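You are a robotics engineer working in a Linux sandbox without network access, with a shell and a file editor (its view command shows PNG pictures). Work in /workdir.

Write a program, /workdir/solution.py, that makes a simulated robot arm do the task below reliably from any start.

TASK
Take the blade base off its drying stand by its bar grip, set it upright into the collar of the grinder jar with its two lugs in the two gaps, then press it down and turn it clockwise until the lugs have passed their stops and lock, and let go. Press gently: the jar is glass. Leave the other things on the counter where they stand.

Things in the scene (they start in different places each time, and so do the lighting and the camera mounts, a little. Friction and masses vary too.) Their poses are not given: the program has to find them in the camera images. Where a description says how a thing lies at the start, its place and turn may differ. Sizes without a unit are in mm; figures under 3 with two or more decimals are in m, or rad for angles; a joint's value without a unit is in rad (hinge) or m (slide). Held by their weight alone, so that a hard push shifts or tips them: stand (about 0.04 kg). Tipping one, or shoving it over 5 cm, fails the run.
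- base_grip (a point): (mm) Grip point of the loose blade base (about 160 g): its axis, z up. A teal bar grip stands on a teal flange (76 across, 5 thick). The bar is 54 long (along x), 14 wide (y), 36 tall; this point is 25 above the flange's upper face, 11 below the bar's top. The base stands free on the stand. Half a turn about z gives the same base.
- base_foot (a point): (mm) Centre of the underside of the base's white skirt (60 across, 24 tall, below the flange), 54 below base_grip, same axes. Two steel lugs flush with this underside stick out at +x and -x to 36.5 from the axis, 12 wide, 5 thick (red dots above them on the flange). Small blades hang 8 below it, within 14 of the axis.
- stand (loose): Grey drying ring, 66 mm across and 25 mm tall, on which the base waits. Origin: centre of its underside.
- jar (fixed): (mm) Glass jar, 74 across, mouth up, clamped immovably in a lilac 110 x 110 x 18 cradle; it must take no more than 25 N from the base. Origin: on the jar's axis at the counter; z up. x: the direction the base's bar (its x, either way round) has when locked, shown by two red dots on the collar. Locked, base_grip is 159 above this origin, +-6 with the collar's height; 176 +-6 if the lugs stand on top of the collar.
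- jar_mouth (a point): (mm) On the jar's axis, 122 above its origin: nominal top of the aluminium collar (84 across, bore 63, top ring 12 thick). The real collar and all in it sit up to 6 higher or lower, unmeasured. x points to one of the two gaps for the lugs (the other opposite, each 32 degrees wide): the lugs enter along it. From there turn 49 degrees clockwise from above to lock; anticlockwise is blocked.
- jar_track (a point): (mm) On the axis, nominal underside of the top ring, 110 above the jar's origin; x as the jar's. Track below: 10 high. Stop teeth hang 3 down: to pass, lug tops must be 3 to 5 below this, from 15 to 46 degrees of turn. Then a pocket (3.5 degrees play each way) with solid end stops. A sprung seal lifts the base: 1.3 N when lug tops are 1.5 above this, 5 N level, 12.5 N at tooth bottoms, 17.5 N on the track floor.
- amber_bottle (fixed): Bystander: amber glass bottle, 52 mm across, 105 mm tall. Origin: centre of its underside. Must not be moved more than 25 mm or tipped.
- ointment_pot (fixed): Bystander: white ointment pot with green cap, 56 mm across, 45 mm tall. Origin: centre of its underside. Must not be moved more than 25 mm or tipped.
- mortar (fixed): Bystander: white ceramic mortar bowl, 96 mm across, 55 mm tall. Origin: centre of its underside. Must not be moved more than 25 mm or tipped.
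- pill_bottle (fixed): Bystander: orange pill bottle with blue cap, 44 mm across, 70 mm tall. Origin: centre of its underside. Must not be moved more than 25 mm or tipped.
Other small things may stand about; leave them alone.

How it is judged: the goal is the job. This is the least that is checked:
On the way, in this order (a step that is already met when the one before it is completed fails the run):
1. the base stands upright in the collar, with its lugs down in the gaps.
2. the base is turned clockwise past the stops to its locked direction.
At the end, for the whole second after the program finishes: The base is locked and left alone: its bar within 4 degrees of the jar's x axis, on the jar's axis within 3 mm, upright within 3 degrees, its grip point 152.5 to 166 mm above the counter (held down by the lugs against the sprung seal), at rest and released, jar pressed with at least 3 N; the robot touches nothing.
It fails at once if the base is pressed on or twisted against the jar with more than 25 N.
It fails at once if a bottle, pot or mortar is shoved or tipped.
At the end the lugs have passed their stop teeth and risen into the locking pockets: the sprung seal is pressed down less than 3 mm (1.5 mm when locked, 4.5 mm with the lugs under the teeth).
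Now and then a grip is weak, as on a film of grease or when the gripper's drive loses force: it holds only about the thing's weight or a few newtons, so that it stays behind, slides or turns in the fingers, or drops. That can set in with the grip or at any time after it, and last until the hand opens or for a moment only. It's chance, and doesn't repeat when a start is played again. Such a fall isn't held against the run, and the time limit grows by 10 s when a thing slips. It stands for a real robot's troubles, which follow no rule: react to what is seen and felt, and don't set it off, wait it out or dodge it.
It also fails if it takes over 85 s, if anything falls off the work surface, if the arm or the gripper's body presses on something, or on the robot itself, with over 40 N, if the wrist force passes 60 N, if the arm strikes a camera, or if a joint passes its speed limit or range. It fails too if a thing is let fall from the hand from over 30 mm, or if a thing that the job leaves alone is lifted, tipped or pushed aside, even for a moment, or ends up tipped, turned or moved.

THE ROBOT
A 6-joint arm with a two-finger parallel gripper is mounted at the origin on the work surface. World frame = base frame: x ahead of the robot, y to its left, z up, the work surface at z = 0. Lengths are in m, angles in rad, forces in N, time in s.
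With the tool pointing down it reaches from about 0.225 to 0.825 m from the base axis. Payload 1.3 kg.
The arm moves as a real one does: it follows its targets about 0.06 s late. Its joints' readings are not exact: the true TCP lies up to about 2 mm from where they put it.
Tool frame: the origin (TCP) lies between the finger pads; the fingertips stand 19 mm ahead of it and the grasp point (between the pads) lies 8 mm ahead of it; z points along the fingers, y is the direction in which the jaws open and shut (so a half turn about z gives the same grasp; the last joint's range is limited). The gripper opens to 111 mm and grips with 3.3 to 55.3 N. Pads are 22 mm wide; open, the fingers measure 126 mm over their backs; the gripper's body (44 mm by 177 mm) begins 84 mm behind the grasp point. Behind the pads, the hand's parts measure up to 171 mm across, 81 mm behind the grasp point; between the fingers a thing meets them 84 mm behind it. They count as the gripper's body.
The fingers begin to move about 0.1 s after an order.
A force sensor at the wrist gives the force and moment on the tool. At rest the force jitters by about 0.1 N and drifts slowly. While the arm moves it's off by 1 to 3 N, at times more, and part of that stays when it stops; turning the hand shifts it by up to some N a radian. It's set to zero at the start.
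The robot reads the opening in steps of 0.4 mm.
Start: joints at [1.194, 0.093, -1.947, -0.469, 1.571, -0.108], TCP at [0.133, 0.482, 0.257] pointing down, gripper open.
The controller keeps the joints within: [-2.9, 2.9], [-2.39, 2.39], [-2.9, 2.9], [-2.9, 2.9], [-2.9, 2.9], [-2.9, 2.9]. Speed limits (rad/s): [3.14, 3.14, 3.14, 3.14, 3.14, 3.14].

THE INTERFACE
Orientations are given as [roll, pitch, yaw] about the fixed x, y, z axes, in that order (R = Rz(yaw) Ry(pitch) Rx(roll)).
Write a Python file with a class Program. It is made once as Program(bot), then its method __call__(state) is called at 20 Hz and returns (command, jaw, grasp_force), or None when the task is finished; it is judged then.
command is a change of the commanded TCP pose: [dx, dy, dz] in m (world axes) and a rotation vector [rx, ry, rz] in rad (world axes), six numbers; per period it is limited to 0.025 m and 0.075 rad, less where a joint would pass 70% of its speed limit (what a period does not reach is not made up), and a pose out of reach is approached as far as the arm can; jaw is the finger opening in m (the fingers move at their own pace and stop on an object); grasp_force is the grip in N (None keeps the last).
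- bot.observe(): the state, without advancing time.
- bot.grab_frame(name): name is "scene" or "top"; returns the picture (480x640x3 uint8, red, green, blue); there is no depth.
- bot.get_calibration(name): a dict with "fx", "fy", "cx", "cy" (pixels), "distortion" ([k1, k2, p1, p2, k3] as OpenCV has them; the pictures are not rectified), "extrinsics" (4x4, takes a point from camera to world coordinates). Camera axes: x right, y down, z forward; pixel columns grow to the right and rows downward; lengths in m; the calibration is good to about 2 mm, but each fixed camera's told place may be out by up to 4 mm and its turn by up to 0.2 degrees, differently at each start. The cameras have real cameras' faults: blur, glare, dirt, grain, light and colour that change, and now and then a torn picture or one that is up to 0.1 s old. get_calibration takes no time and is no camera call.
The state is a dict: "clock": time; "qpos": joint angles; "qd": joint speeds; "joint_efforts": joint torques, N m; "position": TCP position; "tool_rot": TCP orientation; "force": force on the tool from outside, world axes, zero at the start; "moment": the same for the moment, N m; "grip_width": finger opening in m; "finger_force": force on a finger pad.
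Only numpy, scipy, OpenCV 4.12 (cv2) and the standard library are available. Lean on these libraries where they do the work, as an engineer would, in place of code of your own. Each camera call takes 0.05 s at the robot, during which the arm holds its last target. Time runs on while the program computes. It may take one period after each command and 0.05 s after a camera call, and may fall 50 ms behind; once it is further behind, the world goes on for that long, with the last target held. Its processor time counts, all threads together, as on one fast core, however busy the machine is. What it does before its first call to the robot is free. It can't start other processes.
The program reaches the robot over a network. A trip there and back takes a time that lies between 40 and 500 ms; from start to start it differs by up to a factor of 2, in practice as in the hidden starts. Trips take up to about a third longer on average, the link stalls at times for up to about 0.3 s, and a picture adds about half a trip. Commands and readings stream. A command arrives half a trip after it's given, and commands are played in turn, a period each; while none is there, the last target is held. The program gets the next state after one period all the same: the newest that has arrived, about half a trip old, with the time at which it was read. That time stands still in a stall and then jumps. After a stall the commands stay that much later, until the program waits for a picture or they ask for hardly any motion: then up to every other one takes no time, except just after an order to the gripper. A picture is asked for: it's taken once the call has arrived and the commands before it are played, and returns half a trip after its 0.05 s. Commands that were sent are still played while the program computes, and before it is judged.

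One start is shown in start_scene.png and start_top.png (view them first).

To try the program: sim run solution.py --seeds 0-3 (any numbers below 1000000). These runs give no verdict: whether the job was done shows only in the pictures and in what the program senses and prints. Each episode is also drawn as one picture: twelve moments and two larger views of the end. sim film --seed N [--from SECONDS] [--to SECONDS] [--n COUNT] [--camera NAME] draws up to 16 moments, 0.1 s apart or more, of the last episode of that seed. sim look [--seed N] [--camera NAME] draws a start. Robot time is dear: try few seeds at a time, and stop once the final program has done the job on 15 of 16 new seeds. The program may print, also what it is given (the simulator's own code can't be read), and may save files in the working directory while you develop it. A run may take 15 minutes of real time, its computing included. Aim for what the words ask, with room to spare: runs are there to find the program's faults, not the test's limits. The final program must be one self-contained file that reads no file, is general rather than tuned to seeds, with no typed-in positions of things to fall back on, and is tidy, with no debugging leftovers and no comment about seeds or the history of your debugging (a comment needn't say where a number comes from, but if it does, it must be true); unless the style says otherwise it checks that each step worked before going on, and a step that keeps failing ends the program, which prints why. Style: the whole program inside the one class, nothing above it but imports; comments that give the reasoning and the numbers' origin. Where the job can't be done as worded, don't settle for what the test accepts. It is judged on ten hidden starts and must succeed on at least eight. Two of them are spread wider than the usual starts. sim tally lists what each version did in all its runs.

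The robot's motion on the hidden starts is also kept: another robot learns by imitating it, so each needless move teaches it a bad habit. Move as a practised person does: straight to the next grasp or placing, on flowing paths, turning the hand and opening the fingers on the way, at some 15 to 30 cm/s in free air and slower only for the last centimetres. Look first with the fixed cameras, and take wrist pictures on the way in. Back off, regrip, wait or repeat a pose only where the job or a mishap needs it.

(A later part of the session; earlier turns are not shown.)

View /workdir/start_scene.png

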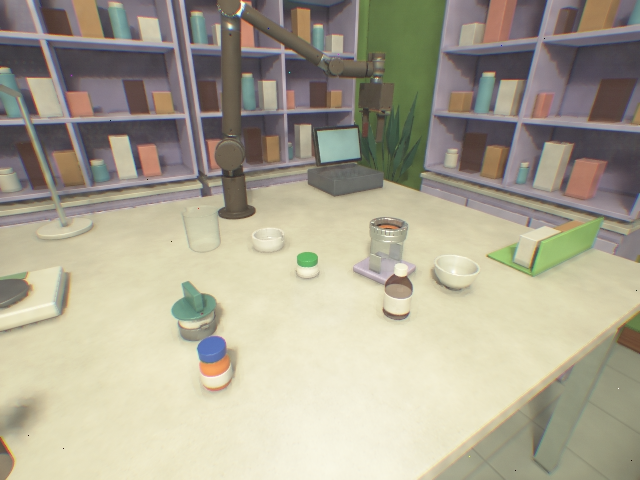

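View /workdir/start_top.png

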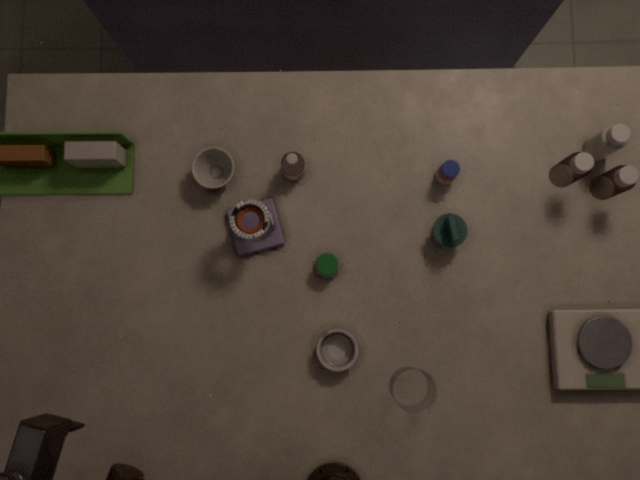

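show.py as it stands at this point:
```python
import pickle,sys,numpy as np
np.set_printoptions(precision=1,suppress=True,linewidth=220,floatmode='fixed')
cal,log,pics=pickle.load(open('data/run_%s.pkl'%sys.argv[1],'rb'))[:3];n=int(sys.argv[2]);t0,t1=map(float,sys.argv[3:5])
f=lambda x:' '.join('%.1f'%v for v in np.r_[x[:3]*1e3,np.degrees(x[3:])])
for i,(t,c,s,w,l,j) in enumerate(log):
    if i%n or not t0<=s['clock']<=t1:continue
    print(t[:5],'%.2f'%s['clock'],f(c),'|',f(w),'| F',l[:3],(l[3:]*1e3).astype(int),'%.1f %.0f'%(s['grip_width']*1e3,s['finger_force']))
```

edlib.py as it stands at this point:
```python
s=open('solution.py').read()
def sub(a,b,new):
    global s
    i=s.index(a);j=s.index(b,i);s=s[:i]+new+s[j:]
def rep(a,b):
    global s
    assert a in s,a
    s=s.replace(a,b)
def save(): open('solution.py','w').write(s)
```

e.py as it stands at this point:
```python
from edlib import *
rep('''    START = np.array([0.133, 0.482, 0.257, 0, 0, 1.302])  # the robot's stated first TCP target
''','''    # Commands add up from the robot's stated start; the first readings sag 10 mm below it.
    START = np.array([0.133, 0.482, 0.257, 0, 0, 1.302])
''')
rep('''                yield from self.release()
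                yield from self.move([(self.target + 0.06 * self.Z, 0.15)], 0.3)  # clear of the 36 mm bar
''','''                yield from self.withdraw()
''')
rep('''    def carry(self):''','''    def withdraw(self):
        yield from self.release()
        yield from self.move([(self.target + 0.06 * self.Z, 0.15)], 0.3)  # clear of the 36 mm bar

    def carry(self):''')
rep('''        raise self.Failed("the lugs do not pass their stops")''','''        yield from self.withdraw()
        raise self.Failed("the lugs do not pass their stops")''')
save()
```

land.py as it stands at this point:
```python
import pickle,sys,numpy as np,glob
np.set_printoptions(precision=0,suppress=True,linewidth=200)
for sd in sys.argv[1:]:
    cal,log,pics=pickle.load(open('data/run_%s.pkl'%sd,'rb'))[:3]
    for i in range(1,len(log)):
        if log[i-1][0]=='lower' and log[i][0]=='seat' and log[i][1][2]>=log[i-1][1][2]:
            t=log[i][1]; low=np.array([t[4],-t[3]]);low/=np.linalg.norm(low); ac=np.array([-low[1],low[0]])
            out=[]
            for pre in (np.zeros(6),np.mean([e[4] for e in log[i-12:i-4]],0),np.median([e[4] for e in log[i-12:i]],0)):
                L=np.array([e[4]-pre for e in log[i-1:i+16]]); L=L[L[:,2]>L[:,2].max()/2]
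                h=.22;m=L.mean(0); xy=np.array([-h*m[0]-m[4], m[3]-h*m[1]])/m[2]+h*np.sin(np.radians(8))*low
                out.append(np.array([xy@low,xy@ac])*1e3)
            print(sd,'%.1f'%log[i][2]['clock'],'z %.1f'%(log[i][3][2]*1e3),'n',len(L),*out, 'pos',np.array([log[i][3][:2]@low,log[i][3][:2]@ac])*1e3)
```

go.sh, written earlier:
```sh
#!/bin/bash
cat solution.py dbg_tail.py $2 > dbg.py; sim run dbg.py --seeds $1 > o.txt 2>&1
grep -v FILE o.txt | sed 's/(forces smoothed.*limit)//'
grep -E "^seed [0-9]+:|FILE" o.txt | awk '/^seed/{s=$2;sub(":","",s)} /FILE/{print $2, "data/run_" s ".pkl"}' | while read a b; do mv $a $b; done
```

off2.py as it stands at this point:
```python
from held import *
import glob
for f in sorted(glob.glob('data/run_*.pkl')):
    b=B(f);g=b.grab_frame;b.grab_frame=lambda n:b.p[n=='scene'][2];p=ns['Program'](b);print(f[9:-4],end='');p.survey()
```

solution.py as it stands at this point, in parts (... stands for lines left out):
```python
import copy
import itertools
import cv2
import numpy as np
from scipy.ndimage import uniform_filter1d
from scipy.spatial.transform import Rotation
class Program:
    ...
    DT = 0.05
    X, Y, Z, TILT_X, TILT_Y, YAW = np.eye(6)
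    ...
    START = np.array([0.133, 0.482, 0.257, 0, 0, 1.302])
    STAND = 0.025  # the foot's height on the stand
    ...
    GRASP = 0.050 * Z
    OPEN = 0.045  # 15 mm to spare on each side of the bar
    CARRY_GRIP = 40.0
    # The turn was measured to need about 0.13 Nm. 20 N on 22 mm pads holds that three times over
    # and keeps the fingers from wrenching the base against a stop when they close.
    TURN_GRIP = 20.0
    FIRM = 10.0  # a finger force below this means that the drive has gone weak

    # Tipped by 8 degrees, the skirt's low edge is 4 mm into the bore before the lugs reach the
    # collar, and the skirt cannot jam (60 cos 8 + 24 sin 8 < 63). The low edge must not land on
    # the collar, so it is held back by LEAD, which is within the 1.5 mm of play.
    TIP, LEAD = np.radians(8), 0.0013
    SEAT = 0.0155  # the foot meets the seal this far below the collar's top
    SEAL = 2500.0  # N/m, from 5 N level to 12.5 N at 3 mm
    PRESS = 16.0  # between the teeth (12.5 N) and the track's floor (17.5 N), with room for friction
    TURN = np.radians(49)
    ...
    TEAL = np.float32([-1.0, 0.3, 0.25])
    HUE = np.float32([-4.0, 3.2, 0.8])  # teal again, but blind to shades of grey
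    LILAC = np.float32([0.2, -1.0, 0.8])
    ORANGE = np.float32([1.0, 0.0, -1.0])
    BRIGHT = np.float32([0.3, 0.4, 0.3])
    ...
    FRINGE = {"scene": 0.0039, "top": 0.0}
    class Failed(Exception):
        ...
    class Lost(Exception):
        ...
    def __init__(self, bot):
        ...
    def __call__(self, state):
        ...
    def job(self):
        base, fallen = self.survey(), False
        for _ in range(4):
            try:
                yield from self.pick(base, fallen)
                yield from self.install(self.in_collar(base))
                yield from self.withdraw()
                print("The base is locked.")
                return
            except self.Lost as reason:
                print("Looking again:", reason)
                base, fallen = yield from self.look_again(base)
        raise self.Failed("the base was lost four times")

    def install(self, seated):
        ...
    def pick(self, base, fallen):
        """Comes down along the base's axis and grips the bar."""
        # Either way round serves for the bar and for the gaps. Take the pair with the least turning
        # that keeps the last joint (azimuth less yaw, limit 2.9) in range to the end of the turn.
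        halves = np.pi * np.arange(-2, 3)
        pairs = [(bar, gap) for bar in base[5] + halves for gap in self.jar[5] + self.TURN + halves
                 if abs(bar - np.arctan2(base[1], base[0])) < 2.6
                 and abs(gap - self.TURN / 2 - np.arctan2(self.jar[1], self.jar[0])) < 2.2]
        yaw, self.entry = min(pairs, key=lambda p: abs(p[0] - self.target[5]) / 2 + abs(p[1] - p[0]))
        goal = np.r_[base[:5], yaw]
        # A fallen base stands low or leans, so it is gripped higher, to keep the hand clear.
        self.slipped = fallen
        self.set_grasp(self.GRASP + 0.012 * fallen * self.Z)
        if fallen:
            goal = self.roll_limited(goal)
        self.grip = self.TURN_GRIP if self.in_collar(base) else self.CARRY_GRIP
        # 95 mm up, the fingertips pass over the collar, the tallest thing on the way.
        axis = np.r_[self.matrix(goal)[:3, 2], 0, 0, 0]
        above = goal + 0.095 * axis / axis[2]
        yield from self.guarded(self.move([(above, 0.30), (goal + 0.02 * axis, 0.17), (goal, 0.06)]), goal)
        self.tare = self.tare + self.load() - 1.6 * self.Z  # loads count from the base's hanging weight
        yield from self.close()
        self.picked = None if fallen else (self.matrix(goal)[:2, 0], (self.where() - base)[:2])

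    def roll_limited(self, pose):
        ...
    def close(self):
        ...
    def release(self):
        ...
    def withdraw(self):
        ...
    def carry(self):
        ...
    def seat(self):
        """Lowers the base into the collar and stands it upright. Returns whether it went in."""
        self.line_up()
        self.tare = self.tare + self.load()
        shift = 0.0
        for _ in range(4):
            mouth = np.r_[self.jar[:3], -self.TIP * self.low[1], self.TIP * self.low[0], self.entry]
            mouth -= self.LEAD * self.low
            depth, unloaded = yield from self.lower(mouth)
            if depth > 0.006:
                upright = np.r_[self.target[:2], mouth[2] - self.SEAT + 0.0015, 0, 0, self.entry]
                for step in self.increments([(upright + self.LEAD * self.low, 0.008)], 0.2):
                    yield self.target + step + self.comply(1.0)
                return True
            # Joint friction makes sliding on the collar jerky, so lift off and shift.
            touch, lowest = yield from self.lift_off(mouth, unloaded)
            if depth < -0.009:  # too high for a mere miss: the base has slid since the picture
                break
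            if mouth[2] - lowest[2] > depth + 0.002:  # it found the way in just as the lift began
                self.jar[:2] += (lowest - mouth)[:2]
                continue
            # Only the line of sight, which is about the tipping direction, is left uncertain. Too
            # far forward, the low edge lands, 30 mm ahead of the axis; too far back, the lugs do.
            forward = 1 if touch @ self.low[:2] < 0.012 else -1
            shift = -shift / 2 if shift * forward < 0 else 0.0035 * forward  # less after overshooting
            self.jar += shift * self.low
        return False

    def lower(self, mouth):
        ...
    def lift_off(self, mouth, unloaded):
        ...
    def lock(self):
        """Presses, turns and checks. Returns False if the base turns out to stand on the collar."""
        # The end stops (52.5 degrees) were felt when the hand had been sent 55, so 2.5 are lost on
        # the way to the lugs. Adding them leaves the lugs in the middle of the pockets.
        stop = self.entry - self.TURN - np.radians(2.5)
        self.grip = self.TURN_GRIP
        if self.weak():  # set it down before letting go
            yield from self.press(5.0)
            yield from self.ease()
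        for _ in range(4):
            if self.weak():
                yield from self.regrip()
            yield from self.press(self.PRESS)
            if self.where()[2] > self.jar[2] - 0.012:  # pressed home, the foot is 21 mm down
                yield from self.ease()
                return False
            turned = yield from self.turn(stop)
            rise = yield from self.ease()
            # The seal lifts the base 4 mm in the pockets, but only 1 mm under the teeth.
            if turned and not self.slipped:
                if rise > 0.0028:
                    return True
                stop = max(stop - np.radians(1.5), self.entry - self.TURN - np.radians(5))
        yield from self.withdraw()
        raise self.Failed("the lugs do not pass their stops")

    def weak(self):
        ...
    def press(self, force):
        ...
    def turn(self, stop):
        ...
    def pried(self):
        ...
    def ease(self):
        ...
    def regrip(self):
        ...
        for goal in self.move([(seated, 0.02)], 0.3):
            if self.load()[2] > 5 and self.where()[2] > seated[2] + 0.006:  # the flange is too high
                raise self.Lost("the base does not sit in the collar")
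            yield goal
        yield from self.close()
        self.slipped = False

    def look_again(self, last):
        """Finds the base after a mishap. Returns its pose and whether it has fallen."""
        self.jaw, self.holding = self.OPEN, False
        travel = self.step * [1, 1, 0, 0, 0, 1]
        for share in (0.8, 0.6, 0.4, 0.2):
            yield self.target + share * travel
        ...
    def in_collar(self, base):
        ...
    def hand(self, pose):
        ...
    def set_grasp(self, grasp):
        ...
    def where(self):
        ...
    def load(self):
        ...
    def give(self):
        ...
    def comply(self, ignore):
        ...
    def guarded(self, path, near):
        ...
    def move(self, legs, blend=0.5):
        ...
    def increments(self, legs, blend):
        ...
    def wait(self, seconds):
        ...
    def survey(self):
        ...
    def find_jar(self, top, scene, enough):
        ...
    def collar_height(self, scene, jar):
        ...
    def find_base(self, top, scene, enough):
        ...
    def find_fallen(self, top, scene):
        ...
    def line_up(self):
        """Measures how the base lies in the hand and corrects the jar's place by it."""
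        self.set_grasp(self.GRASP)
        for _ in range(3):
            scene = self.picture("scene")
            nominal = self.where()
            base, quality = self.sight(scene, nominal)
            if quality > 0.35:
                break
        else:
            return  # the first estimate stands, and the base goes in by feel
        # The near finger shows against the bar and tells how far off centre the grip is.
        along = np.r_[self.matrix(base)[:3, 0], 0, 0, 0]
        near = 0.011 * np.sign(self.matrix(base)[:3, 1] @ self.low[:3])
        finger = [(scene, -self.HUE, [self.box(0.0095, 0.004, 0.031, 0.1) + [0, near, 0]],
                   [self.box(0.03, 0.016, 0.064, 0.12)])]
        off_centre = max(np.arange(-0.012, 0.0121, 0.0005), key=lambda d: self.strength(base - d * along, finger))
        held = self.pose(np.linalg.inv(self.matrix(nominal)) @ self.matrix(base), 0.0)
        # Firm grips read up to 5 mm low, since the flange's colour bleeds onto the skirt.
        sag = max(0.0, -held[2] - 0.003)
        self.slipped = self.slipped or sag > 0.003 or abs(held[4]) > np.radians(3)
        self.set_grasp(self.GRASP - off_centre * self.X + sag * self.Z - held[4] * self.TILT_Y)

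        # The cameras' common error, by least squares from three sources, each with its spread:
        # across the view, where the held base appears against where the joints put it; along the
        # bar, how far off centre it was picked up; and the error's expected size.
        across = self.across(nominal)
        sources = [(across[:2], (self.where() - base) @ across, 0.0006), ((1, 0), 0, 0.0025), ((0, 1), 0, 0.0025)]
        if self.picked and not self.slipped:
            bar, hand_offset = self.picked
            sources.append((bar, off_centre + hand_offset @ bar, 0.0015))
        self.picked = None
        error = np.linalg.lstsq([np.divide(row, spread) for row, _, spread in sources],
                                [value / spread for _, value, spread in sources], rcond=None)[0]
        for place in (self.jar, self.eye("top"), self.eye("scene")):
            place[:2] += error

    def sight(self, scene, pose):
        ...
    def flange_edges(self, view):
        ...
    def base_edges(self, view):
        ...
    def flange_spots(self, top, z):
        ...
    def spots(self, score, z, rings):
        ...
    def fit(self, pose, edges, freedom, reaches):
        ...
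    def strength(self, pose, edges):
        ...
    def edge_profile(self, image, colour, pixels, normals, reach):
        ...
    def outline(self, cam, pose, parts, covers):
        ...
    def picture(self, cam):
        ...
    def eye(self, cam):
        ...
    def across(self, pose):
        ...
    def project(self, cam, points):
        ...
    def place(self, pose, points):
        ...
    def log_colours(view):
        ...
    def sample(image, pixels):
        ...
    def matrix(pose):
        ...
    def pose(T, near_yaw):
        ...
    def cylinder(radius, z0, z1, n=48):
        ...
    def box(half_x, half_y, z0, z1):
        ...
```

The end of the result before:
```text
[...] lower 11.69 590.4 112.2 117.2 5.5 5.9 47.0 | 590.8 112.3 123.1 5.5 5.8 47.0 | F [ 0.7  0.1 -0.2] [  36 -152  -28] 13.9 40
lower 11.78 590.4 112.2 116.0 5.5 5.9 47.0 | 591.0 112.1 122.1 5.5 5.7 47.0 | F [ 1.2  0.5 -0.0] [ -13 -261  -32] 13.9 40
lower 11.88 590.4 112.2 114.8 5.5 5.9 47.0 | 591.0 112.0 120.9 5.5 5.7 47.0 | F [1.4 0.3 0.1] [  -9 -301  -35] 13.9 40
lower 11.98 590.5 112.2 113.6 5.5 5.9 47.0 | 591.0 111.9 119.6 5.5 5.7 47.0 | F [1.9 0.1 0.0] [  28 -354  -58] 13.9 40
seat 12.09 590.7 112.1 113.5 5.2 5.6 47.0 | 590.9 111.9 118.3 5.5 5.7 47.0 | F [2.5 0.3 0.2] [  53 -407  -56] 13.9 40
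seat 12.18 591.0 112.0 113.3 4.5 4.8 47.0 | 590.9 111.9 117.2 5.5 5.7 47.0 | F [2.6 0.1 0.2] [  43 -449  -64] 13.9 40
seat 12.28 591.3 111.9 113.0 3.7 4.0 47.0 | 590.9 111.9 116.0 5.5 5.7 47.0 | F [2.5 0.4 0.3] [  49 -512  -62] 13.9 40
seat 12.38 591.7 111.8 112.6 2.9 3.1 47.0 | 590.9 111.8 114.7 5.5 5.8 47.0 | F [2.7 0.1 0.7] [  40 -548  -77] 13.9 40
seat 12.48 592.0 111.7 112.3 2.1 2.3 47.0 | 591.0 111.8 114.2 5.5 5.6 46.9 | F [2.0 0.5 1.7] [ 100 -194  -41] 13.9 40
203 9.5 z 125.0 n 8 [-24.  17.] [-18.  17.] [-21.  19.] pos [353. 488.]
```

```bash
cd /workdir && cat > errs.py <<'E'
import pickle,sys,numpy as np
np.set_printoptions(precision=1,suppress=True,linewidth=200,floatmode='fixed')
for sd in sys.argv[1:]:
    cal,log,pics=pickle.load(open('data/run_%s.pkl'%sd,'rb'))[:3]
    i=next(i for i,e in enumerate(log) if e[0]=='lower')
    t=log[i+14][1]; low=np.array([t[4],-t[3]]);low/=np.linalg.norm(low)
    est=t[:2]+.0013*low
    tr=np.mean([e[3][:2] for e in log if e[0]=='turn'],0)
    eye=np.array(cal['scene']['extrinsics'])[:2,3]; v=(eye-est);v/=np.linalg.norm(v); a=np.array([-v[1],v[0]])
    d=(tr-est)*1e3
    pic=[p for p in pics if p[0]=='seat'][0]; st=pic[3]
    near=[(round(e[2]['clock']-st['clock'],2),round(float((e[2]['position'][:2]-st['position'][:2])@a*1e3),1)) for e in log[i-5:i+3]]
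    print(sd,est*1e3,'err view/across',np.array([d@v,d@a]),'low/ac',np.array([d@low,d@[-low[1],low[0]]]),'ang %.0f'%np.degrees(np.arccos(v@low)),' '.join('%s:%s'%n for n in near))
E
python3 errs.py 200 201 202 203 42 43 44; python3 show.py 203 1 6.8 7.9
```

```text
200 [590.6 -87.2] err view/across [-1.3 -2.2] low/ac [-0.6 -2.5] ang 19 -0.52:3.4 -0.47:1.7 -0.41:-0.0 -0.36:-0.8 -0.31:-0.2 -0.26:0.3 0.14:-0.4 0.19:-0.4
201 [586.5 149.9] err view/across [ 0.1 -0.6] low/ac [-0.0 -0.6] ang 12 -0.62:-30.5 -0.57:-20.5 -0.52:-11.1 -0.48:-3.5 -0.43:-0.5 -0.38:-0.9 0.12:-0.3 0.18:-0.3
202 [ 619.2 -142.3] err view/across [-3.6  0.9] low/ac [-3.6  0.7] ang 2 -0.56:7.6 -0.52:2.9 -0.45:1.4 -0.4:0.9 -0.35:0.1 -0.3:-0.0 0.14:-0.4 0.17:-0.4
203 [591.4 114.9] err view/across [ 2.6 -2.2] low/ac [ 2.7 -2.2] ang 1 -0.62:-23.5 -0.57:-14.3 -0.52:-5.9 -0.47:-3.8 -0.42:-4.0 -0.37:-3.2 0.14:0.5 0.18:0.6
42 [ 439.6 -143.3] err view/across [-0.4  0.4] low/ac [-0.5  0.4] ang 7 -0.57:7.7 -0.52:3.4 -0.47:1.3 -0.41:0.3 -0.35:0.3 -0.32:0.3 0.14:-0.2 0.2:-0.2
43 [424.3 104.9] err view/across [ 2.4 -2.8] low/ac [ 1.6 -3.4] ang 15 -0.53:-4.3 -0.48:-3.0 -0.43:-2.2 -0.38:-1.4 -0.33:-1.1 -0.27:-0.6 0.12:-0.2 0.18:-0.2
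44 [601.8  67.7] err view/across [-1.0 -1.8] low/ac [-1.7 -1.3] ang 24 -0.51:-15.2 -0.46:-5.6 -0.41:-1.4 -0.38:-0.4 -0.31:-0.1 -0.28:-0.3 0.14:-0.2 0.19:-0.2
carry 6.83 590.7 110.7 167.8 5.3 5.7 46.0 | 591.4 15.6 157.7 2.8 4.3 28.3 | F [-0.8 -0.0 -0.1] [  4 -94   0] 13.9 40
carry 6.87 590.6 113.9 166.7 5.4 5.8 46.6 | 590.9 24.9 158.4 3.0 4.6 30.1 | F [-2.0 -0.7 -1.4] [-10 -98  13] 13.9 40
carry 6.93 590.5 115.4 165.5 5.4 5.8 46.9 | 590.2 43.3 160.6 3.4 4.9 33.7 | F [-3.6 -0.1  0.3] [ -30 -118   -8] 13.9 40
carry 6.97 590.5 115.9 164.6 5.5 5.9 47.0 | 589.9 54.8 162.4 3.7 5.1 36.0 | F [-1.3  0.5 -0.2] [ -36 -113  -22] 13.9 40
carry 7.02 590.5 116.0 164.0 5.5 5.9 47.0 | 589.6 66.0 164.3 3.9 5.2 38.2 | F [-2.8  0.8  0.6] [ -14 -114   -1] 13.9 40
carry 7.08 590.5 116.0 163.6 5.5 5.9 47.0 | 589.1 83.5 167.3 4.3 5.4 41.5 | F [ 0.2  0.2 -0.3] [-46 -88  11] 13.9 40
carry 7.13 590.5 116.0 163.5 5.5 5.9 47.0 | 588.7 96.3 168.5 4.5 5.5 43.7 | F [-0.6  1.4  0.2] [ -10 -134  -15] 13.9 40
carry 7.18 590.5 116.0 163.5 5.5 5.9 47.0 | 587.6 109.4 168.5 5.6 5.7 45.2 | F [-1.3  2.1  2.5] [339 -51 -23] 13.9 40
carry 7.23 590.5 116.0 163.5 5.5 5.9 47.0 | 587.6 111.9 167.3 5.2 5.8 46.3 | F [-0.7  0.7  0.6] [  44 -144  -19] 13.9 40
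carry 7.28 590.5 116.0 163.5 5.5 5.9 47.0 | 587.8 110.8 165.9 4.7 5.9 46.7 | F [-0.1 -0.9  0.1] [-192 -130   19] 13.9 40
lower 7.33 590.8 116.3 163.3 5.5 5.9 47.0 | 590.3 115.3 163.8 5.4 5.9 47.0 | F [0.0 0.0 0.0] [0 0 0] 13.9 40
lower 7.84 590.8 116.3 162.5 5.5 5.9 47.0 | 590.4 115.9 163.8 5.4 5.9 47.0 | F [-0.1 -0.1 -0.2] [-30 -16  -1] 13.9 40
lower 7.88 590.7 116.3 160.8 5.5 5.9 47.0 | 590.4 116.0 163.9 5.4 5.9 47.0 | F [-0.0 -0.1 -0.2] [-16  -7   4] 13.9 40
```

```bash
cd /workdir && cat > e.py <<'E'
from edlib import *
sub('''    # collar, and the skirt cannot jam''','''    SEAT =''','''    # collar, and the skirt cannot jam (60 cos 8 + 24 sin 8 < 63). The lugs have 2.7 mm of play
    # backwards and the low edge only 1.5 mm forwards, so the base is held back by LEAD.
    TIP, LEAD = np.radians(8), 0.0006
''')
save()
E
python3 e.py; ./go.sh 204-209 | grep -v "printed\|run$\|drawn"
```

```text
seed 204: ran (19.35 s, 0.18 s of it while the program computed)
  peaks : {'wrist_N': 13.98, 'joint_speed': 0.33}
      jar [509.4 289.4 116.0 0.0 0.0 -2.1] base [425.8 -63.7 25.0 0.0 0.0 4.9] q [0.93, 0.67] [0.96, 1.0] n 2 bias [-4.3 -1. ]
      sight [-1.9 -1.1 -3.4 0.0 0.0 0.0] 0.63 grasp [0.5 0.0 50.5 0.0 0.0 0.0] err [0.1 2. ] 
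    The base is locked.
      pick@0.0 | carry@4.6 W14-14 f29 | lower@7.2 z3 xy1 m0.02 d5.1 | seat@8.9 z10 xy2 m0.04 d5.3 | lower@9.6 z1 xy1 m0.02 d-5.6 | seat@11.5 z4 xy1 m0.03 d-13.3 | press@12.3 z13 xy4 m0.04 d-19.1 | turn@13.7 z17 xy2 m0.11 d-20.7 | ease@15.5 z17 xy3 m0.10 d-17.5 | release@16.7 z9 xy2 m0.02 d-19.2 | go@17.1
seed 205: ran (23.46 s, 0.18 s of it while the program computed)
  peaks : {'wrist_N': 13.47, 'joint_speed': 0.37}
      jar [661.0 179.9 123.3 0.0 0.0 -3.7] base [469.4 -289.0 25.0 0.0 0.0 21.5] q [0.93, 0.66] [0.86, 0.99] n 2 bias [1.6 4. ]
      sight [-0.7 -0.5 0.1 0.0 0.0 0.0] 0.62 grasp [-2.5 0.0 50.0 0.0 0.0 0.0] err [1.8 2.6] 
    The base is locked.
      pick@0.0 | carry@5.3 | lower@8.4 z3 xy2 m0.07 d-2.6 | seat@10.8 z9 xy7 m0.27 d-4.2 | lower@11.4 z2 xy1 m0.04 d2.4 | seat@12.6 z9 xy3 m0.05 d-2.3 | lower@13.2 z1 xy2 m0.04 d-5.4 | seat@15.0 z3 xy5 m0.11 d-15.1 | press@15.8 z14 xy5 m0.04 d-22.2 | turn@17.9 z17 xy1 m0.12 d-23.0 | ease@19.6 z17 xy2 m0.10 d-19.9 | release@20.7 z8 xy2 m0.05 d-19.2 | go@21.2
seed 206: ran (19.18 s, 0.18 s of it while the program computed)
  peaks : {'wrist_N': 14.8, 'joint_speed': 0.42}
      jar [519.2 -275.5 127.3 0.0 0.0 1.4] base [553.8 185.4 25.0 0.0 0.0 66.0] q [0.96, 0.7] [0.82, 0.99] n 2 bias [-3.3  3.6]
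      sight [0.2 4.0 -1.4 0.0 0.0 0.0] 0.69 grasp [-12.0 0.0 50.0 0.0 0.0 0.0] err [4.5 5.9] 
    The base is locked.
      pick@0.0 | carry@4.0 | lower@7.0 z2 xy1 m0.02 d-1.0 | seat@9.0 z6 xy9 m0.28 d-0.0 | lower@9.6 z1 xy2 m0.03 d-5.6 | seat@11.4 z6 xy3 m0.03 d-15.6 | press@12.2 z13 xy7 m0.04 d-20.3 | turn@14.0 z17 xy6 m0.13 d-20.9 | ease@15.8 z15 xy6 m0.13 d-17.8 | release@16.5 z6 xy5 m0.05 d-18.0 | go@16.9
seed 207: ran (18.48 s, 0.18 s of it while the program computed)
  peaks : {'wrist_N': 13.07, 'joint_speed': 0.26}
      jar [548.3 244.6 123.5 0.0 0.0 11.5] base [576.7 -241.2 25.0 0.0 0.0 28.7] q [0.98, 0.86] [0.8, 0.91] n 2 bias [2.4 1. ]
      sight [-0.1 -0.3 1.0 0.0 0.0 0.0] 0.68 grasp [-3.0 0.0 50.0 0.0 0.0 0.0] err [2.1 2.1] 
    The base is locked.
      pick@0.0 | carry@5.2 | lower@8.3 z1 xy1 m0.02 d-5.6 | seat@10.7 z4 xy1 m0.02 d-13.9 | press@11.6 z14 xy3 m0.06 d-20.0 | turn@13.0 z16 xy2 m0.11 d-20.8 | ease@14.8 z16 xy2 m0.10 d-17.6 | release@15.9 z8 xy2 m0.03 d-17.2 | go@16.3
seed 208: ran (17.22 s, 0.17 s of it while the program computed)
  peaks : {'wrist_N': 15.06, 'joint_speed': 0.21}
      jar [646.4 -11.4 118.3 0.0 0.0 10.5] base [598.4 277.7 25.0 0.0 0.0 58.7] q [0.9, 0.86] [0.83, 1.0] n 2 bias [ 1.2 -2.3]
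      sight [0.1 -0.1 0.9 0.0 0.0 0.0] 0.64 grasp [-0.0 0.0 50.0 0.0 0.0 0.0] err [-0.  0.] 
    The base is locked.
      pick@0.0 | carry@4.2 | lower@6.7 z1 xy1 m0.04 d-6.0 | seat@9.2 z5 xy2 m0.02 d-16.4 | press@10.1 z14 xy6 m0.04 d-21.4 | turn@12.0 z18 xy3 m0.12 d-22.6 | ease@13.8 z16 xy3 m0.10 d-19.5 | release@14.5 z8 xy2 m0.03 d-21.1 | go@15.0
seed 209: ran (18.62 s, 0.17 s of it while the program computed)
  peaks : {'wrist_N': 12.85, 'joint_speed': 0.4}
      jar [450.5 205.1 116.8 0.0 0.0 -10.7] base [537.3 -140.8 25.0 0.0 0.0 49.2] q [0.94, 0.88] [0.9, 0.96] n 2 bias [-2.9  4.8]
      sight [0.9 0.8 1.0 0.0 0.0 0.0] 0.73 grasp [-5.0 0.0 50.0 0.0 0.0 0.0] err [2.4 2.8] 
    The base is locked.
      pick@0.0 | carry@5.0 | lower@7.6 z2 xy1 m0.03 d-5.9 | seat@10.2 z0 xy1 m0.04 d-12.3 | press@11.1 z14 xy2 m0.06 d-20.1 | turn@12.7 z16 xy2 m0.09 d-20.6 | ease@14.5 z16 xy1 m0.06 d-17.5 | release@15.9 z7 xy3 m0.05 d-13.5 | go@16.4
```

```bash
cd /workdir && python3 errs.py 204 205 206 207 208 209 | cut -c1-90; python3 land.py 204 205 206; python3 show.py 205 2 10.2 15.2; python3 - <<'E'
import pickle,numpy as np,cv2
ims=[]
for s in (204,205,206,209):
    cal,log,pics=pickle.load(open('data/run_%s.pkl'%s,'rb'))[:3]
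    p=[p for p in pics if p[0]=='seat'][0]; c=cal['scene']; E=np.array(c['extrinsics'])
    P=np.array(p[3]['position'])-[0,0,.04]; l=(P-E[:3,3])@E[:3,:3]; u,v=int(l[0]/l[2]*c['fx']+c['cx']),int(l[1]/l[2]*c['fy']+c['cy'])
    ims.append(cv2.resize(p[2][v-45:v+45,u-35:u+35,::-1],None,fx=5,fy=5,interpolation=cv2.INTER_CUBIC))
cv2.imwrite('v.png',np.hstack(ims))
E
```

View /workdir/v.png

```text
204 [510.0 290.9] err view/across [-5.1 -0.9] low/ac [-5.1 -0.5] ang 5 -0.58:-15.7 -0.53:-
205 [663.3 182.0] err view/across [ 0.9 -1.3] low/ac [ 0.8 -1.4] ang 8 -0.59:-25.9 -0.55:-
206 [ 524.2 -270.0] err view/across [3.3 0.5] low/ac [2.5 2.2] ang 33 -0.43:6.9 -0.39:4.5 
207 [551.0 246.4] err view/across [-0.9 -0.5] low/ac [-1.1 -0.2] ang 17 -0.53:-2.9 -0.48:-
208 [647.0 -11.7] err view/across [-0.2  0.5] low/ac [-0.2  0.5] ang 5 -0.61:10.2 -0.59:7.
209 [453.3 207.3] err view/across [-1.1  0.8] low/ac [-1.3  0.6] ang 12 -0.75:-39.3 -0.7:-
204 8.9 z 121.0 n 10 [25. -5.] [22. -6.] [ 21. -10.] pos [173. 562.]
205 10.8 z 120.6 n 9 [-11.  22.] [-13.  29.] [-13.  28.] pos [343. 596.]
205 12.6 z 125.5 n 9 [26. -2.] [ 31. -10.] [31. -8.] pos [347. 598.]
206 9.0 z 126.1 n 4 [-30.  -7.] [ -0. -23.] [ -6. -20.] pos [575. 127.]
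lower 10.27 662.3 182.9 121.1 5.6 5.7 45.3 | 662.2 182.8 124.5 5.6 5.7 45.3 | F [0.1 0.0 0.0] [ 2  0 -5] 13.9 40
lower 10.35 662.3 182.9 119.9 5.6 5.7 45.3 | 662.2 182.8 123.5 5.6 5.7 45.3 | F [ 0.1  0.5 -0.1] [  2 -14  -4] 13.9 40
lower 10.46 662.3 182.9 118.7 5.6 5.7 45.3 | 662.1 182.8 122.1 5.6 5.7 45.3 | F [-0.1  0.2 -0.3] [  5 -12   3] 13.9 40
lower 10.57 662.3 182.9 117.5 5.6 5.7 45.3 | 662.2 182.9 121.0 5.6 5.7 45.3 | F [0.3 0.1 0.5] [15 55  4] 13.9 40
lower 10.67 662.3 182.9 116.3 5.6 5.7 45.3 | 662.7 182.9 120.8 5.7 5.6 45.3 | F [-0.6 -0.2  1.8] [ -3 193  36] 13.9 40
seat 10.76 662.3 182.9 116.0 5.6 5.7 45.3 | 662.9 182.9 120.6 5.7 5.5 45.3 | F [-2.6 -0.8  4.5] [ 12 643 110] 13.9 40
seat 10.87 662.3 182.9 119.4 5.6 5.7 45.3 | 663.0 182.8 120.3 5.8 5.5 45.3 | F [-5.3 -1.8  8.0] [ -22 1298  197] 13.9 40
seat 10.97 662.3 182.9 124.4 5.6 5.7 45.3 | 663.1 182.8 120.1 6.0 5.5 45.3 | F [-6.6 -2.0  9.4] [ -70 1619  251] 13.9 40
seat 11.07 662.3 182.9 129.4 5.6 5.7 45.3 | 663.1 182.8 120.0 6.4 5.6 45.1 | F [-6.7 -2.0  8.6] [ -63 1586  265] 13.9 40
seat 11.14 662.3 182.9 133.9 5.6 5.7 45.3 | 662.9 182.7 119.9 6.6 5.7 44.9 | F [-1.8 -0.5  6.7] [318 480  74] 13.9 40
seat 11.26 662.3 182.9 135.2 5.6 5.7 45.3 | 660.7 179.5 119.0 5.8 6.3 44.9 | F [ 0.1 -0.1  0.8] [ 167 -265  -37] 13.9 40
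lower 11.36 662.4 182.8 135.2 5.6 5.7 45.3 | 659.5 179.3 121.5 5.7 6.7 44.7 | F [ 0.6  0.9 -0.6] [120  49 -12] 13.9 40
lower 11.46 663.0 182.3 134.0 5.6 5.7 45.3 | 660.1 178.4 127.8 5.2 6.3 44.9 | F [ 0.5 -0.6  0.1] [-46  25  33] 13.9 40
lower 11.57 664.1 181.1 131.4 5.6 5.7 45.3 | 661.3 180.2 132.1 5.4 6.0 45.1 | F [-0.1  0.2 -0.4] [51  0  7] 13.9 40
lower 11.66 664.8 180.5 129.5 5.6 5.7 45.3 | 661.4 181.2 132.8 5.4 5.9 45.2 | F [ 0.3  0.1 -0.3] [ 35 -15  -4] 13.9 40
lower 11.77 664.8 180.4 128.2 5.6 5.7 45.3 | 661.6 181.6 133.1 5.5 5.9 45.3 | F [-0.1  0.0 -0.6] [ 7 18 10] 13.9 40
lower 11.86 664.8 180.4 127.0 5.6 5.7 45.3 | 663.1 181.8 134.0 5.5 5.6 45.5 | F [0.3 0.1 0.2] [ 5  1 21] 13.9 40
lower 11.96 664.8 180.4 125.8 5.6 5.7 45.3 | 664.2 182.2 134.6 5.6 5.4 45.5 | F [-0.0 -0.2 -0.1] [ 0 12  8] 13.9 40
lower 12.06 664.8 180.4 124.6 5.6 5.7 45.3 | 665.1 182.3 133.5 5.6 5.3 45.5 | F [ 0.0 -0.7  0.1] [-5  0 25] 13.9 40
lower 12.16 664.8 180.4 123.4 5.6 5.7 45.3 | 665.5 182.5 131.1 5.6 5.3 45.5 | F [-0.0 -0.2 -0.5] [12 -9 -8] 13.9 40
lower 12.27 664.8 180.4 122.2 5.6 5.7 45.3 | 666.4 182.3 129.4 5.7 5.3 45.5 | F [-0.2 -0.3  0.0] [17  6 13] 13.9 40
lower 12.36 664.8 180.4 121.0 5.6 5.7 45.3 | 666.9 181.7 128.1 5.7 5.3 45.5 | F [-0.0 -0.4 -0.3] [-10 -12  14] 13.9 40
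lower 12.47 664.8 180.4 119.8 5.6 5.7 45.3 | 666.3 181.2 125.5 5.7 5.4 45.4 | F [-0.8 -0.4  1.9] [-13 131  29] 13.9 40
seat 12.56 664.8 180.4 119.5 5.6 5.7 45.3 | 666.7 181.3 125.5 5.7 5.3 45.0 | F [-1.3 -0.3  3.8] [ 45 236  27] 13.9 40
seat 12.67 664.8 180.4 122.9 5.6 5.7 45.3 | 667.1 181.7 125.3 5.7 5.1 45.0 | F [-1.6 -0.1  7.0] [-34 426   4] 13.9 40
seat 12.77 664.8 180.4 127.9 5.6 5.7 45.3 | 667.4 182.0 125.3 5.8 5.0 45.1 | F [-2.3  0.0  9.0] [ -9 539  25] 13.9 40
seat 12.87 664.8 180.4 132.9 5.6 5.7 45.3 | 667.4 182.0 125.2 5.8 5.0 45.1 | F [-1.7 -0.3  8.7] [-11 396  11] 13.9 40
seat 12.96 664.8 180.4 136.8 5.6 5.7 45.3 | 666.8 181.6 125.3 5.7 5.3 46.0 | F [1.4 0.4 8.1] [  73 -274  -20] 13.9 40
seat 13.05 664.8 180.4 137.5 5.6 5.7 45.3 | 664.6 181.1 125.0 5.7 5.9 45.9 | F [1.5 1.0 3.0] [ 131 -229  -27] 13.9 40
lower 13.17 664.8 180.4 137.4 5.6 5.7 45.3 | 659.3 179.2 122.5 5.4 7.0 45.2 | F [-0.2 -1.0 -0.8] [-122   49   33] 13.9 40
lower 13.25 663.9 180.4 136.3 5.6 5.7 45.3 | 661.5 179.2 128.4 5.4 6.5 45.3 | F [-0.3 -1.5 -0.4] [-71 -37  17] 13.9 40
lower 13.37 662.0 180.2 133.5 5.6 5.7 45.3 | 663.3 179.8 133.7 5.6 6.1 45.3 | F [0.1 0.5 0.3] [53 -8 -5] 13.9 40
lower 13.46 660.3 180.0 130.8 5.6 5.7 45.3 | 663.3 179.7 134.7 5.6 6.0 45.3 | F [ 0.0  0.1 -0.4] [ 16 -17  13] 13.9 40
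lower 13.54 659.7 180.0 129.1 5.6 5.7 45.3 | 664.0 179.8 136.2 5.6 5.8 45.3 | F [ 0.2 -0.4 -0.1] [-14  -6   0] 13.9 40
lower 13.66 659.7 180.0 127.8 5.6 5.7 45.3 | 663.5 179.8 135.8 5.7 5.4 45.3 | F [-0.1  0.7  0.0] [ 38  -3 -13] 13.9 40
lower 13.76 659.7 180.0 126.6 5.6 5.7 45.3 | 660.5 179.3 131.3 5.6 5.7 45.3 | F [ 0.2  0.3 -0.6] [-1 20  8] 13.9 40
lower 13.86 659.7 180.0 125.4 5.6 5.7 45.3 | 660.4 179.3 130.5 5.6 5.6 45.3 | F [ 0.2 -0.3  0.2] [ -4 -11   9] 13.9 40
lower 13.95 659.7 180.0 124.2 5.6 5.7 45.3 | 660.3 179.3 129.9 5.6 5.5 45.3 | F [-0.1 -0.5  0.2] [-15   7  22] 13.9 40
lower 14.06 659.7 180.0 123.0 5.6 5.7 45.3 | 660.1 179.3 129.2 5.6 5.5 45.3 | F [ 0.2 -0.4 -0.1] [  0 -18  30] 13.9 40
lower 14.15 659.7 180.0 121.8 5.6 5.7 45.3 | 660.2 179.2 128.9 5.7 5.4 45.3 | F [-0.1 -0.3 -0.4] [-18 -11  26] 13.9 40
lower 14.26 659.7 180.0 120.6 5.6 5.7 45.3 | 660.2 179.3 128.4 5.7 5.3 45.3 | F [-0.1  0.0 -0.3] [ 10 -10  15] 13.9 40
lower 14.36 659.7 180.0 119.4 5.6 5.7 45.3 | 660.6 179.3 127.6 5.7 5.3 45.3 | F [ 0.0 -0.2 -0.1] [ -1 -37  25] 13.9 40
lower 14.47 659.7 180.0 118.2 5.6 5.7 45.3 | 659.8 179.2 124.2 5.6 5.5 45.3 | F [ 0.0 -0.2  0.1] [ 6  8 19] 13.9 40
lower 14.57 659.7 180.0 117.0 5.6 5.7 45.3 | 659.7 179.2 121.8 5.6 5.6 45.3 | F [ 0.2 -0.3 -0.1] [ 4  4 25] 13.9 40
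lower 14.65 659.7 180.0 115.8 5.6 5.7 45.3 | 660.1 179.2 120.8 5.6 5.5 45.3 | F [-0.0 -0.5  1.2] [-20  76   7] 13.9 40
lower 14.76 659.7 180.0 114.6 5.6 5.7 45.3 | 660.5 179.9 119.4 5.7 5.5 45.3 | F [ 1.2 -0.2  0.0] [ 116 -367  -21] 13.9 40
lower 14.86 659.7 180.0 113.4 5.6 5.7 45.3 | 660.8 179.9 118.3 5.7 5.4 45.2 | F [ 2.0 -0.3  0.7] [  52 -462  -35] 13.9 40
seat 14.97 659.8 180.0 112.8 5.6 5.6 45.3 | 660.8 179.2 116.7 5.8 5.5 44.8 | F [2.6 0.6 0.6] [ 169 -554  -87] 13.9 40
seat 15.00 660.0 180.0 112.4 5.0 5.1 45.3 | 660.9 179.0 116.2 5.8 5.5 44.8 | F [2.4 0.9 0.7] [ 205 -582  -65] 13.9 40
seat 15.00 660.0 179.9 111.9 4.2 4.3 45.3 | 660.9 179.0 116.2 5.8 5.5 44.8 | F [2.4 0.9 0.7] [ 205 -582  -65] 13.9 40
```

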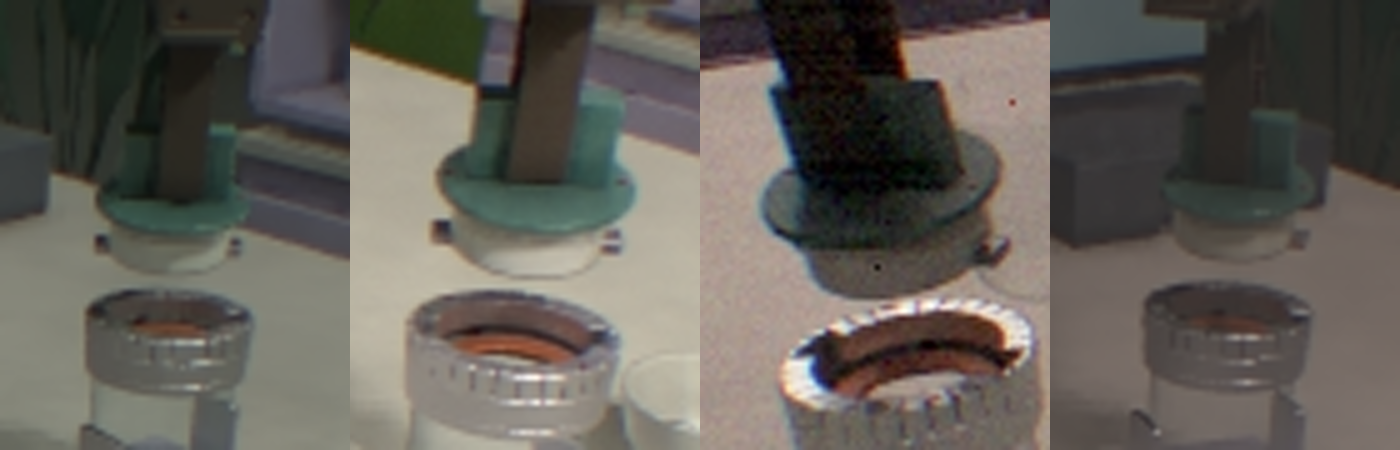

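```bash
cd /workdir && cat > replay.py <<'E'
import pickle,sys,glob,numpy as np,re
from solution import Program
np.set_printoptions(precision=1,suppress=True,linewidth=220,floatmode='fixed')
class Bot:
    def __init__(s,cal,log,pics): s.cal,s.st,s.pics=cal,log[0][2],pics
    def get_calibration(s,c): return s.cal[c]
    def observe(s): return s.st
    def grab_frame(s,c):
        p=[p for p in s.pics if p[0]==s.tag and p[1]==c][0]; s.st=p[3]; return p[2]
def load():
  for f in sorted(glob.glob('data/run_*.pkl'),key=lambda f:int(re.findall(r'\d+',f)[0])):
    sd=int(re.findall(r'\d+',f)[0])
    try:
        cal,log,pics=pickle.load(open(f,'rb'))[:3]
        tags=[e[0] for e in log]
        if 'turn' not in tags or 'look_again' in tags or not any(p[0]=='seat' for p in pics) or sd==42: continue
        b=Bot(cal,log,pics); b.tag='go'; P=Program(b); base=P.survey()
        i=tags.index('carry'); P.state=log[i][2]; P.target=log[i][1].copy()
        P.picked=(P.matrix(P.target)[:2,0],(P.where()-base)[:2])
        j=max(k for k in range(i,len(log)) if tags[k]=='carry' and 'seat' not in tags[i:k] and 'lower' not in tags[i:k])
        P.target=log[j][1].copy(); P.entry=P.target[5]; t=P.target; P.low=np.r_[t[4],-t[3],0,0,0,0]/np.hypot(t[3],t[4])
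        b.tag='seat'
        tr=[e for e in log if e[0]=='turn'][:32]
        yield sd,P,tr
    except Exception as e: print(sd,'skip',repr(e))
if __name__=='__main__':
  rows=[]
  for sd,P,tr in load():
    sc=P.picture('scene'); nom=P.where(); base,q=P.sight(sc,nom)
    along=np.r_[P.matrix(base)[:3,0],0,0,0]; near=0.011*np.sign(P.matrix(base)[:3,1]@P.low[:3])
    finger=[(sc,-P.HUE,[P.box(0.0095,0.004,0.031,0.1)+[0,near,0]],[P.box(0.03,0.016,0.064,0.12)])]
    ds=np.arange(-0.012,0.0121,0.001); st=np.array([P.strength(base-d*along,finger) for d in ds])
    print(sd,'%5.1f'%(ds[st.argmax()]*1e3),' '.join('%2d'%(x*100) for x in st))
E
python3 replay.py
```

```text
30  -1.0 15 16 19 20 22 25 28 32 35 38 40 41 40 39 36 33 29 25 22 19 19 18 17 16 15
31  -1.0  8  9 11 13 16 17 19 21 24 26 29 30 30 29 27 24 22 19 18 17 15 11  9  8 14
33   1.0 10 10 10 11 12 13 14 15 16 17 18 19 20 20 20 19 19 17 15 13 11  8  6  6  7
35   0.0 10 11 11 13 14 14 15 16 19 23 25 26 28 28 27 26 24 22 21 20 19 18 17 15 15
40   3.0 15 15 14 14 14 14 15 16 17 18 20 21 23 25 26 26 25 25 24 23 21 18 17 17 17
41   5.0  7 10 11 12 13 13 14 15 16 18 20 23 26 29 33 36 38 38 36 33 28 25 21 20 17
43   0.0 10  9  9 10 11 13 14 14 15 16 17 18 19 19 19 18 17 15 13 12 12 11 11 12 13
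44  -1.0 24 24 19 18 19 21 22 23 23 23 25 26 26 25 24 20 19 19 18 19 19 18 15 13 13
46   3.0  7  8 10 11 12 13 13 13 17 20 22 24 26 29 32 33 32 28 22 19 18 17 12 10 12
48  -4.0 19 19 24 30 33 38 39 41 41 41 37 32 29 26 24 25 26 27 29 32 32 28 25 20 18
200   3.0 11 11 11 12 13 13 13 14 16 17 17 19 22 25 27 28 28 26 24 21 18 15 12 10  9
201   1.0  7  7  7  9 11 13 15 16 19 23 27 30 31 31 31 29 28 26 25 23 21 19 16 12 13
202   0.0 13 10  9 12 15 17 18 18 20 24 25 25 25 21 17 14 13 15 17 19 18 19 21 18 16
203   1.0  8  7  6  7 10 12 13 13 13 15 17 19 20 20 19 19 18 16 16 16 16 15 14 14 15
204  -1.0 17 20 24 27 30 32 35 37 38 39 40 40 40 39 37 35 33 30 27 25 23 21 20 19 18
205   2.0 10 12 14 14 14 16 19 22 26 29 32 35 37 38 40 40 37 35 32 28 26 23 20 16 13
206  12.0 10  9 11 13 18 20 20 20 20 23 25 25 28 29 30 28 27 25 22 14 13 22 29 30 30
207   3.0 14 14 15 15 16 19 23 26 29 32 33 36 38 40 42 43 43 42 39 36 32 30 27 25 23
208   0.0  9 11 11 12 14 16 17 17 18 19 21 22 22 21 19 18 17 17 17 16 14 13 12 12 12
209   5.0 15 14 14 15 16 16 16 18 21 23 25 26 27 29 30 31 32 33 32 32 30 28 25 23 20
```

```bash
cd /workdir && cat > e.py <<'E'
from edlib import *
sub('''        # The near finger shows against''','''        along = np.r_''','''        # The near finger shows against the bar and tells how far off centre the grip is. In dim
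        # light the bar's end can pass for it, so small offsets are favoured.
''')
rep('''        off_centre = max(np.arange(-0.012, 0.0121, 0.0005), key=lambda d: self.strength(base - d * along, finger))
''','''        off_centre = max(np.arange(-0.012, 0.0121, 0.0005),
                         key=lambda d: self.strength(base - d * along, finger) * (1 - (d / 0.022) ** 2))
''')
save()
E
python3 e.py; cat > rp2.py <<'E'
from replay import *
rows=[]
for sd,P,tr in load():
    o=P.sight; z=[]
    def s(sc,p):
        r=o(sc,p); z.append((r[0]-p)[2]); return r
    P.sight=s; j0=P.jar.copy(); P.line_up()
    v=(P.eye('scene')-P.jar[:3])[:2]; el=(P.eye('scene')[2]-0.2)/np.linalg.norm(v); v=v/np.linalg.norm(v); a=np.array([-v[1],v[0]])
    P.grasp[2]=0.05
    W=[]
    for e in tr[:12]: P.state=e[2]; W.append(P.where()[:2])
    d=(np.mean(W,0)-P.jar[:2])*1e3; e=(P.jar-j0)[:2]*1e3
    rows.append((sd,z[0]*1e3,e@v,d@v,d@a,d[0],d[1],el*100,P.grasp[0]*1e3)); print(np.array(rows[-1]))
R=np.array(rows); print('mean',R.mean(0),'sd',R.std(0))
A=np.c_[R[:,1:3],np.ones(len(R))]; c=np.linalg.lstsq(A,R[:,3],rcond=None)[0]; print(c.round(2).tolist(),(R[:,3]-A@c).std())
E
python3 rp2.py
```

```text
[30.0 -4.5  0.0 -1.2 -0.9 -1.5 -0.0 29.1  1.0]
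[31.0 -1.3 -0.2 -1.6  0.8 -1.4  1.1 32.2  0.5]
[ 33.0 -11.0  -0.0   0.3  -1.0  -0.4  -0.9  28.9  -1.5]
[35.0 -1.3 -0.2 -1.4 -0.3 -1.3  0.5 29.4 -0.5]
[40.0  1.0  1.2  1.5 -0.4  0.9 -1.3 26.5 -2.5]
[41.0  2.4  2.7  1.6  0.8  1.8  0.2 36.2 -4.5]
[43.0  1.5 -0.6  2.9 -2.3  1.2 -3.6 26.2 -0.5]
[44.0 -1.2 -1.4 -1.4 -1.7 -2.1 -0.5 32.8  0.5]
[46.0 -0.9  1.9 -0.7  2.4 -0.6  2.4 34.1 -3.0]
[48.0 -4.1 -3.2 -2.2 -2.1 -3.0  0.2 28.4  3.5]
[200.0   0.2   1.1  -2.0  -2.6  -3.0  -1.4  42.4  -3.0]
[201.0  -1.0   0.9  -0.4  -0.0  -0.3   0.2  33.5  -1.0]
[202.0  -3.1  -0.9  -4.1   1.2  -3.4   2.7  44.7  -0.0]
[203.0  -0.8   0.1   1.7  -2.6  -0.4  -3.1  32.9  -0.5]
[204.0  -3.4  -1.4  -4.8  -1.4  -4.3   2.6  24.5   0.5]
[205.0   0.1  -0.9   1.1  -1.3  -0.4  -1.7  32.4  -2.5]
[206.0  -1.4   2.2  -2.5   2.4  -2.3   2.6  37.8  -1.5]
[207.0   1.0  -0.0  -0.0  -0.8  -0.6  -0.5  26.2  -3.0]
[208.0   0.9  -0.0  -0.4  -0.3  -0.5   0.0  37.5  -0.0]
[209.0   1.0   0.1  -1.0   1.0  -0.1   1.4  24.6  -4.0]
mean [121.8  -1.3   0.1  -0.7  -0.5  -1.1   0.0  32.0  -1.1] sd [82.8  2.9  1.3  1.9  1.5  1.5  1.7  5.5  1.9]
[0.19, 0.29, -0.51] 1.7428043383780467
```

```bash
cd /workdir && cat > e.py <<'E'
from edlib import *
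sub('''        # Firm grips read up to 5 mm low''','''        self.picked = None
        error''','''        # Firm grips read up to 5 mm low, so only more than 6 mm counts as a slide.
        sag = -held[2] - 0.002 if held[2] < -0.006 else 0.0
        self.slipped = self.slipped or sag > 0 or abs(held[4]) > np.radians(3)
        self.set_grasp(self.GRASP - off_centre * self.X + sag * self.Z - held[4] * self.TILT_Y)

        # The cameras' common error, by least squares. Each source has its spread: across the view,
        # where the held base appears against where the joints put it; the error's expected size;
        # along the bar, how far off centre it was picked up; and along the view, how high it
        # appears, since what is nearer shows lower.
        across = self.across(nominal)
        sources = [(across[:2], (self.where() - base) @ across, 0.0006), ((1, 0), 0, 0.0025), ((0, 1), 0, 0.0025)]
        if self.picked and not self.slipped:
            bar, hand_offset = self.picked
            ray = self.eye("scene") - (nominal[:3] + [0, 0, 0.029])
            sources += [(bar, off_centre + hand_offset @ bar, 0.0015),
                        (ray[:2] * ray[2] / (ray[:2] @ ray[:2]), held[2] + 0.0007, 0.0012)]  # reads 0.7 mm low
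''')
sub('''            # Only the line of sight''','''        return False

    def lower''','''            # Too far forward, the low edge lands, 30 mm ahead of the axis. Too far back, the lugs
            # land, and too far to one side, that side does. So move away from the touch.
            away = 0.012 * self.low[:2] - touch
            away = away / np.linalg.norm(away) if away @ self.low[:2] > 0 else -self.low[:2]
            shift = away * (np.linalg.norm(shift) / 2 if shift @ away < 0 else 0.0032)  # less after overshooting
            self.jar[:2] += shift
''')
rep("        shift = 0.0\n","        shift = np.zeros(2)\n")
rep('''                self.jar[:2] += (lowest - mouth)[:2]
''','''                self.jar[:2] += np.clip((lowest - mouth)[:2], -0.0035, 0.0035)
''')
save()
E
python3 e.py; python3 rp2.py
```

```text
[30.0 -4.5 -2.2  1.0 -1.1  0.3 -1.5 29.1  1.0]
[31.0 -1.3 -0.5 -1.3  0.8 -1.1  1.0 32.2  0.5]
[ 33.0 -11.0  -0.0   0.3  -1.0  -0.4  -1.0  28.9  -1.5]
[35.0 -1.3 -0.4 -1.1 -0.3 -1.1  0.4 29.4 -0.5]
[40.0  1.0  1.7  1.0 -0.4  0.6 -0.9 26.5 -2.5]
[41.0  2.4  4.4 -0.1  0.9  0.3  0.9 36.2 -4.5]
[43.0  1.5  1.2  1.2 -2.2 -0.2 -2.5 26.2 -0.5]
[44.0 -1.2 -1.5 -1.2 -1.7 -2.0 -0.6 32.8  0.5]
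[46.0 -0.9  1.5 -0.4  2.3 -0.2  2.4 34.1 -3.0]
[48.0 -4.1 -4.2 -1.1 -2.2 -2.4 -0.6 28.4  3.5]
[200.0   0.2   1.3  -2.2  -2.6  -3.2  -1.3  42.4  -3.0]
[201.0  -1.0   0.6  -0.1  -0.1  -0.1   0.0  33.5  -1.0]
[202.0  -3.1  -1.9  -3.1   1.1  -2.4   2.2  44.7  -0.0]
[203.0  -0.8   0.1   1.8  -2.6  -0.4  -3.1  32.9  -0.5]
[204.0  -3.4  -2.6  -3.6  -1.5  -3.5   1.6  24.5   0.5]
[205.0   0.1   0.0   0.2  -1.3  -0.9  -0.9  32.4  -2.5]
[206.0  -1.4   0.5  -0.9   2.3  -0.6   2.4  37.8  -1.5]
[207.0   1.0   1.3  -1.4  -0.7  -1.5   0.5  26.2  -3.0]
[208.0   0.9   1.6  -2.1  -0.3  -1.8   1.0  37.5  -0.0]
[209.0   1.0   1.5  -2.5   1.0  -1.3   2.4  24.6  -4.0]
mean [121.8  -1.3   0.1  -0.8  -0.5  -1.1   0.1  32.0  -1.1] sd [82.8  2.9  1.9  1.4  1.5  1.1  1.6  5.5  1.9]
[-0.1, 0.27, -0.94] 1.3752291576905047
```

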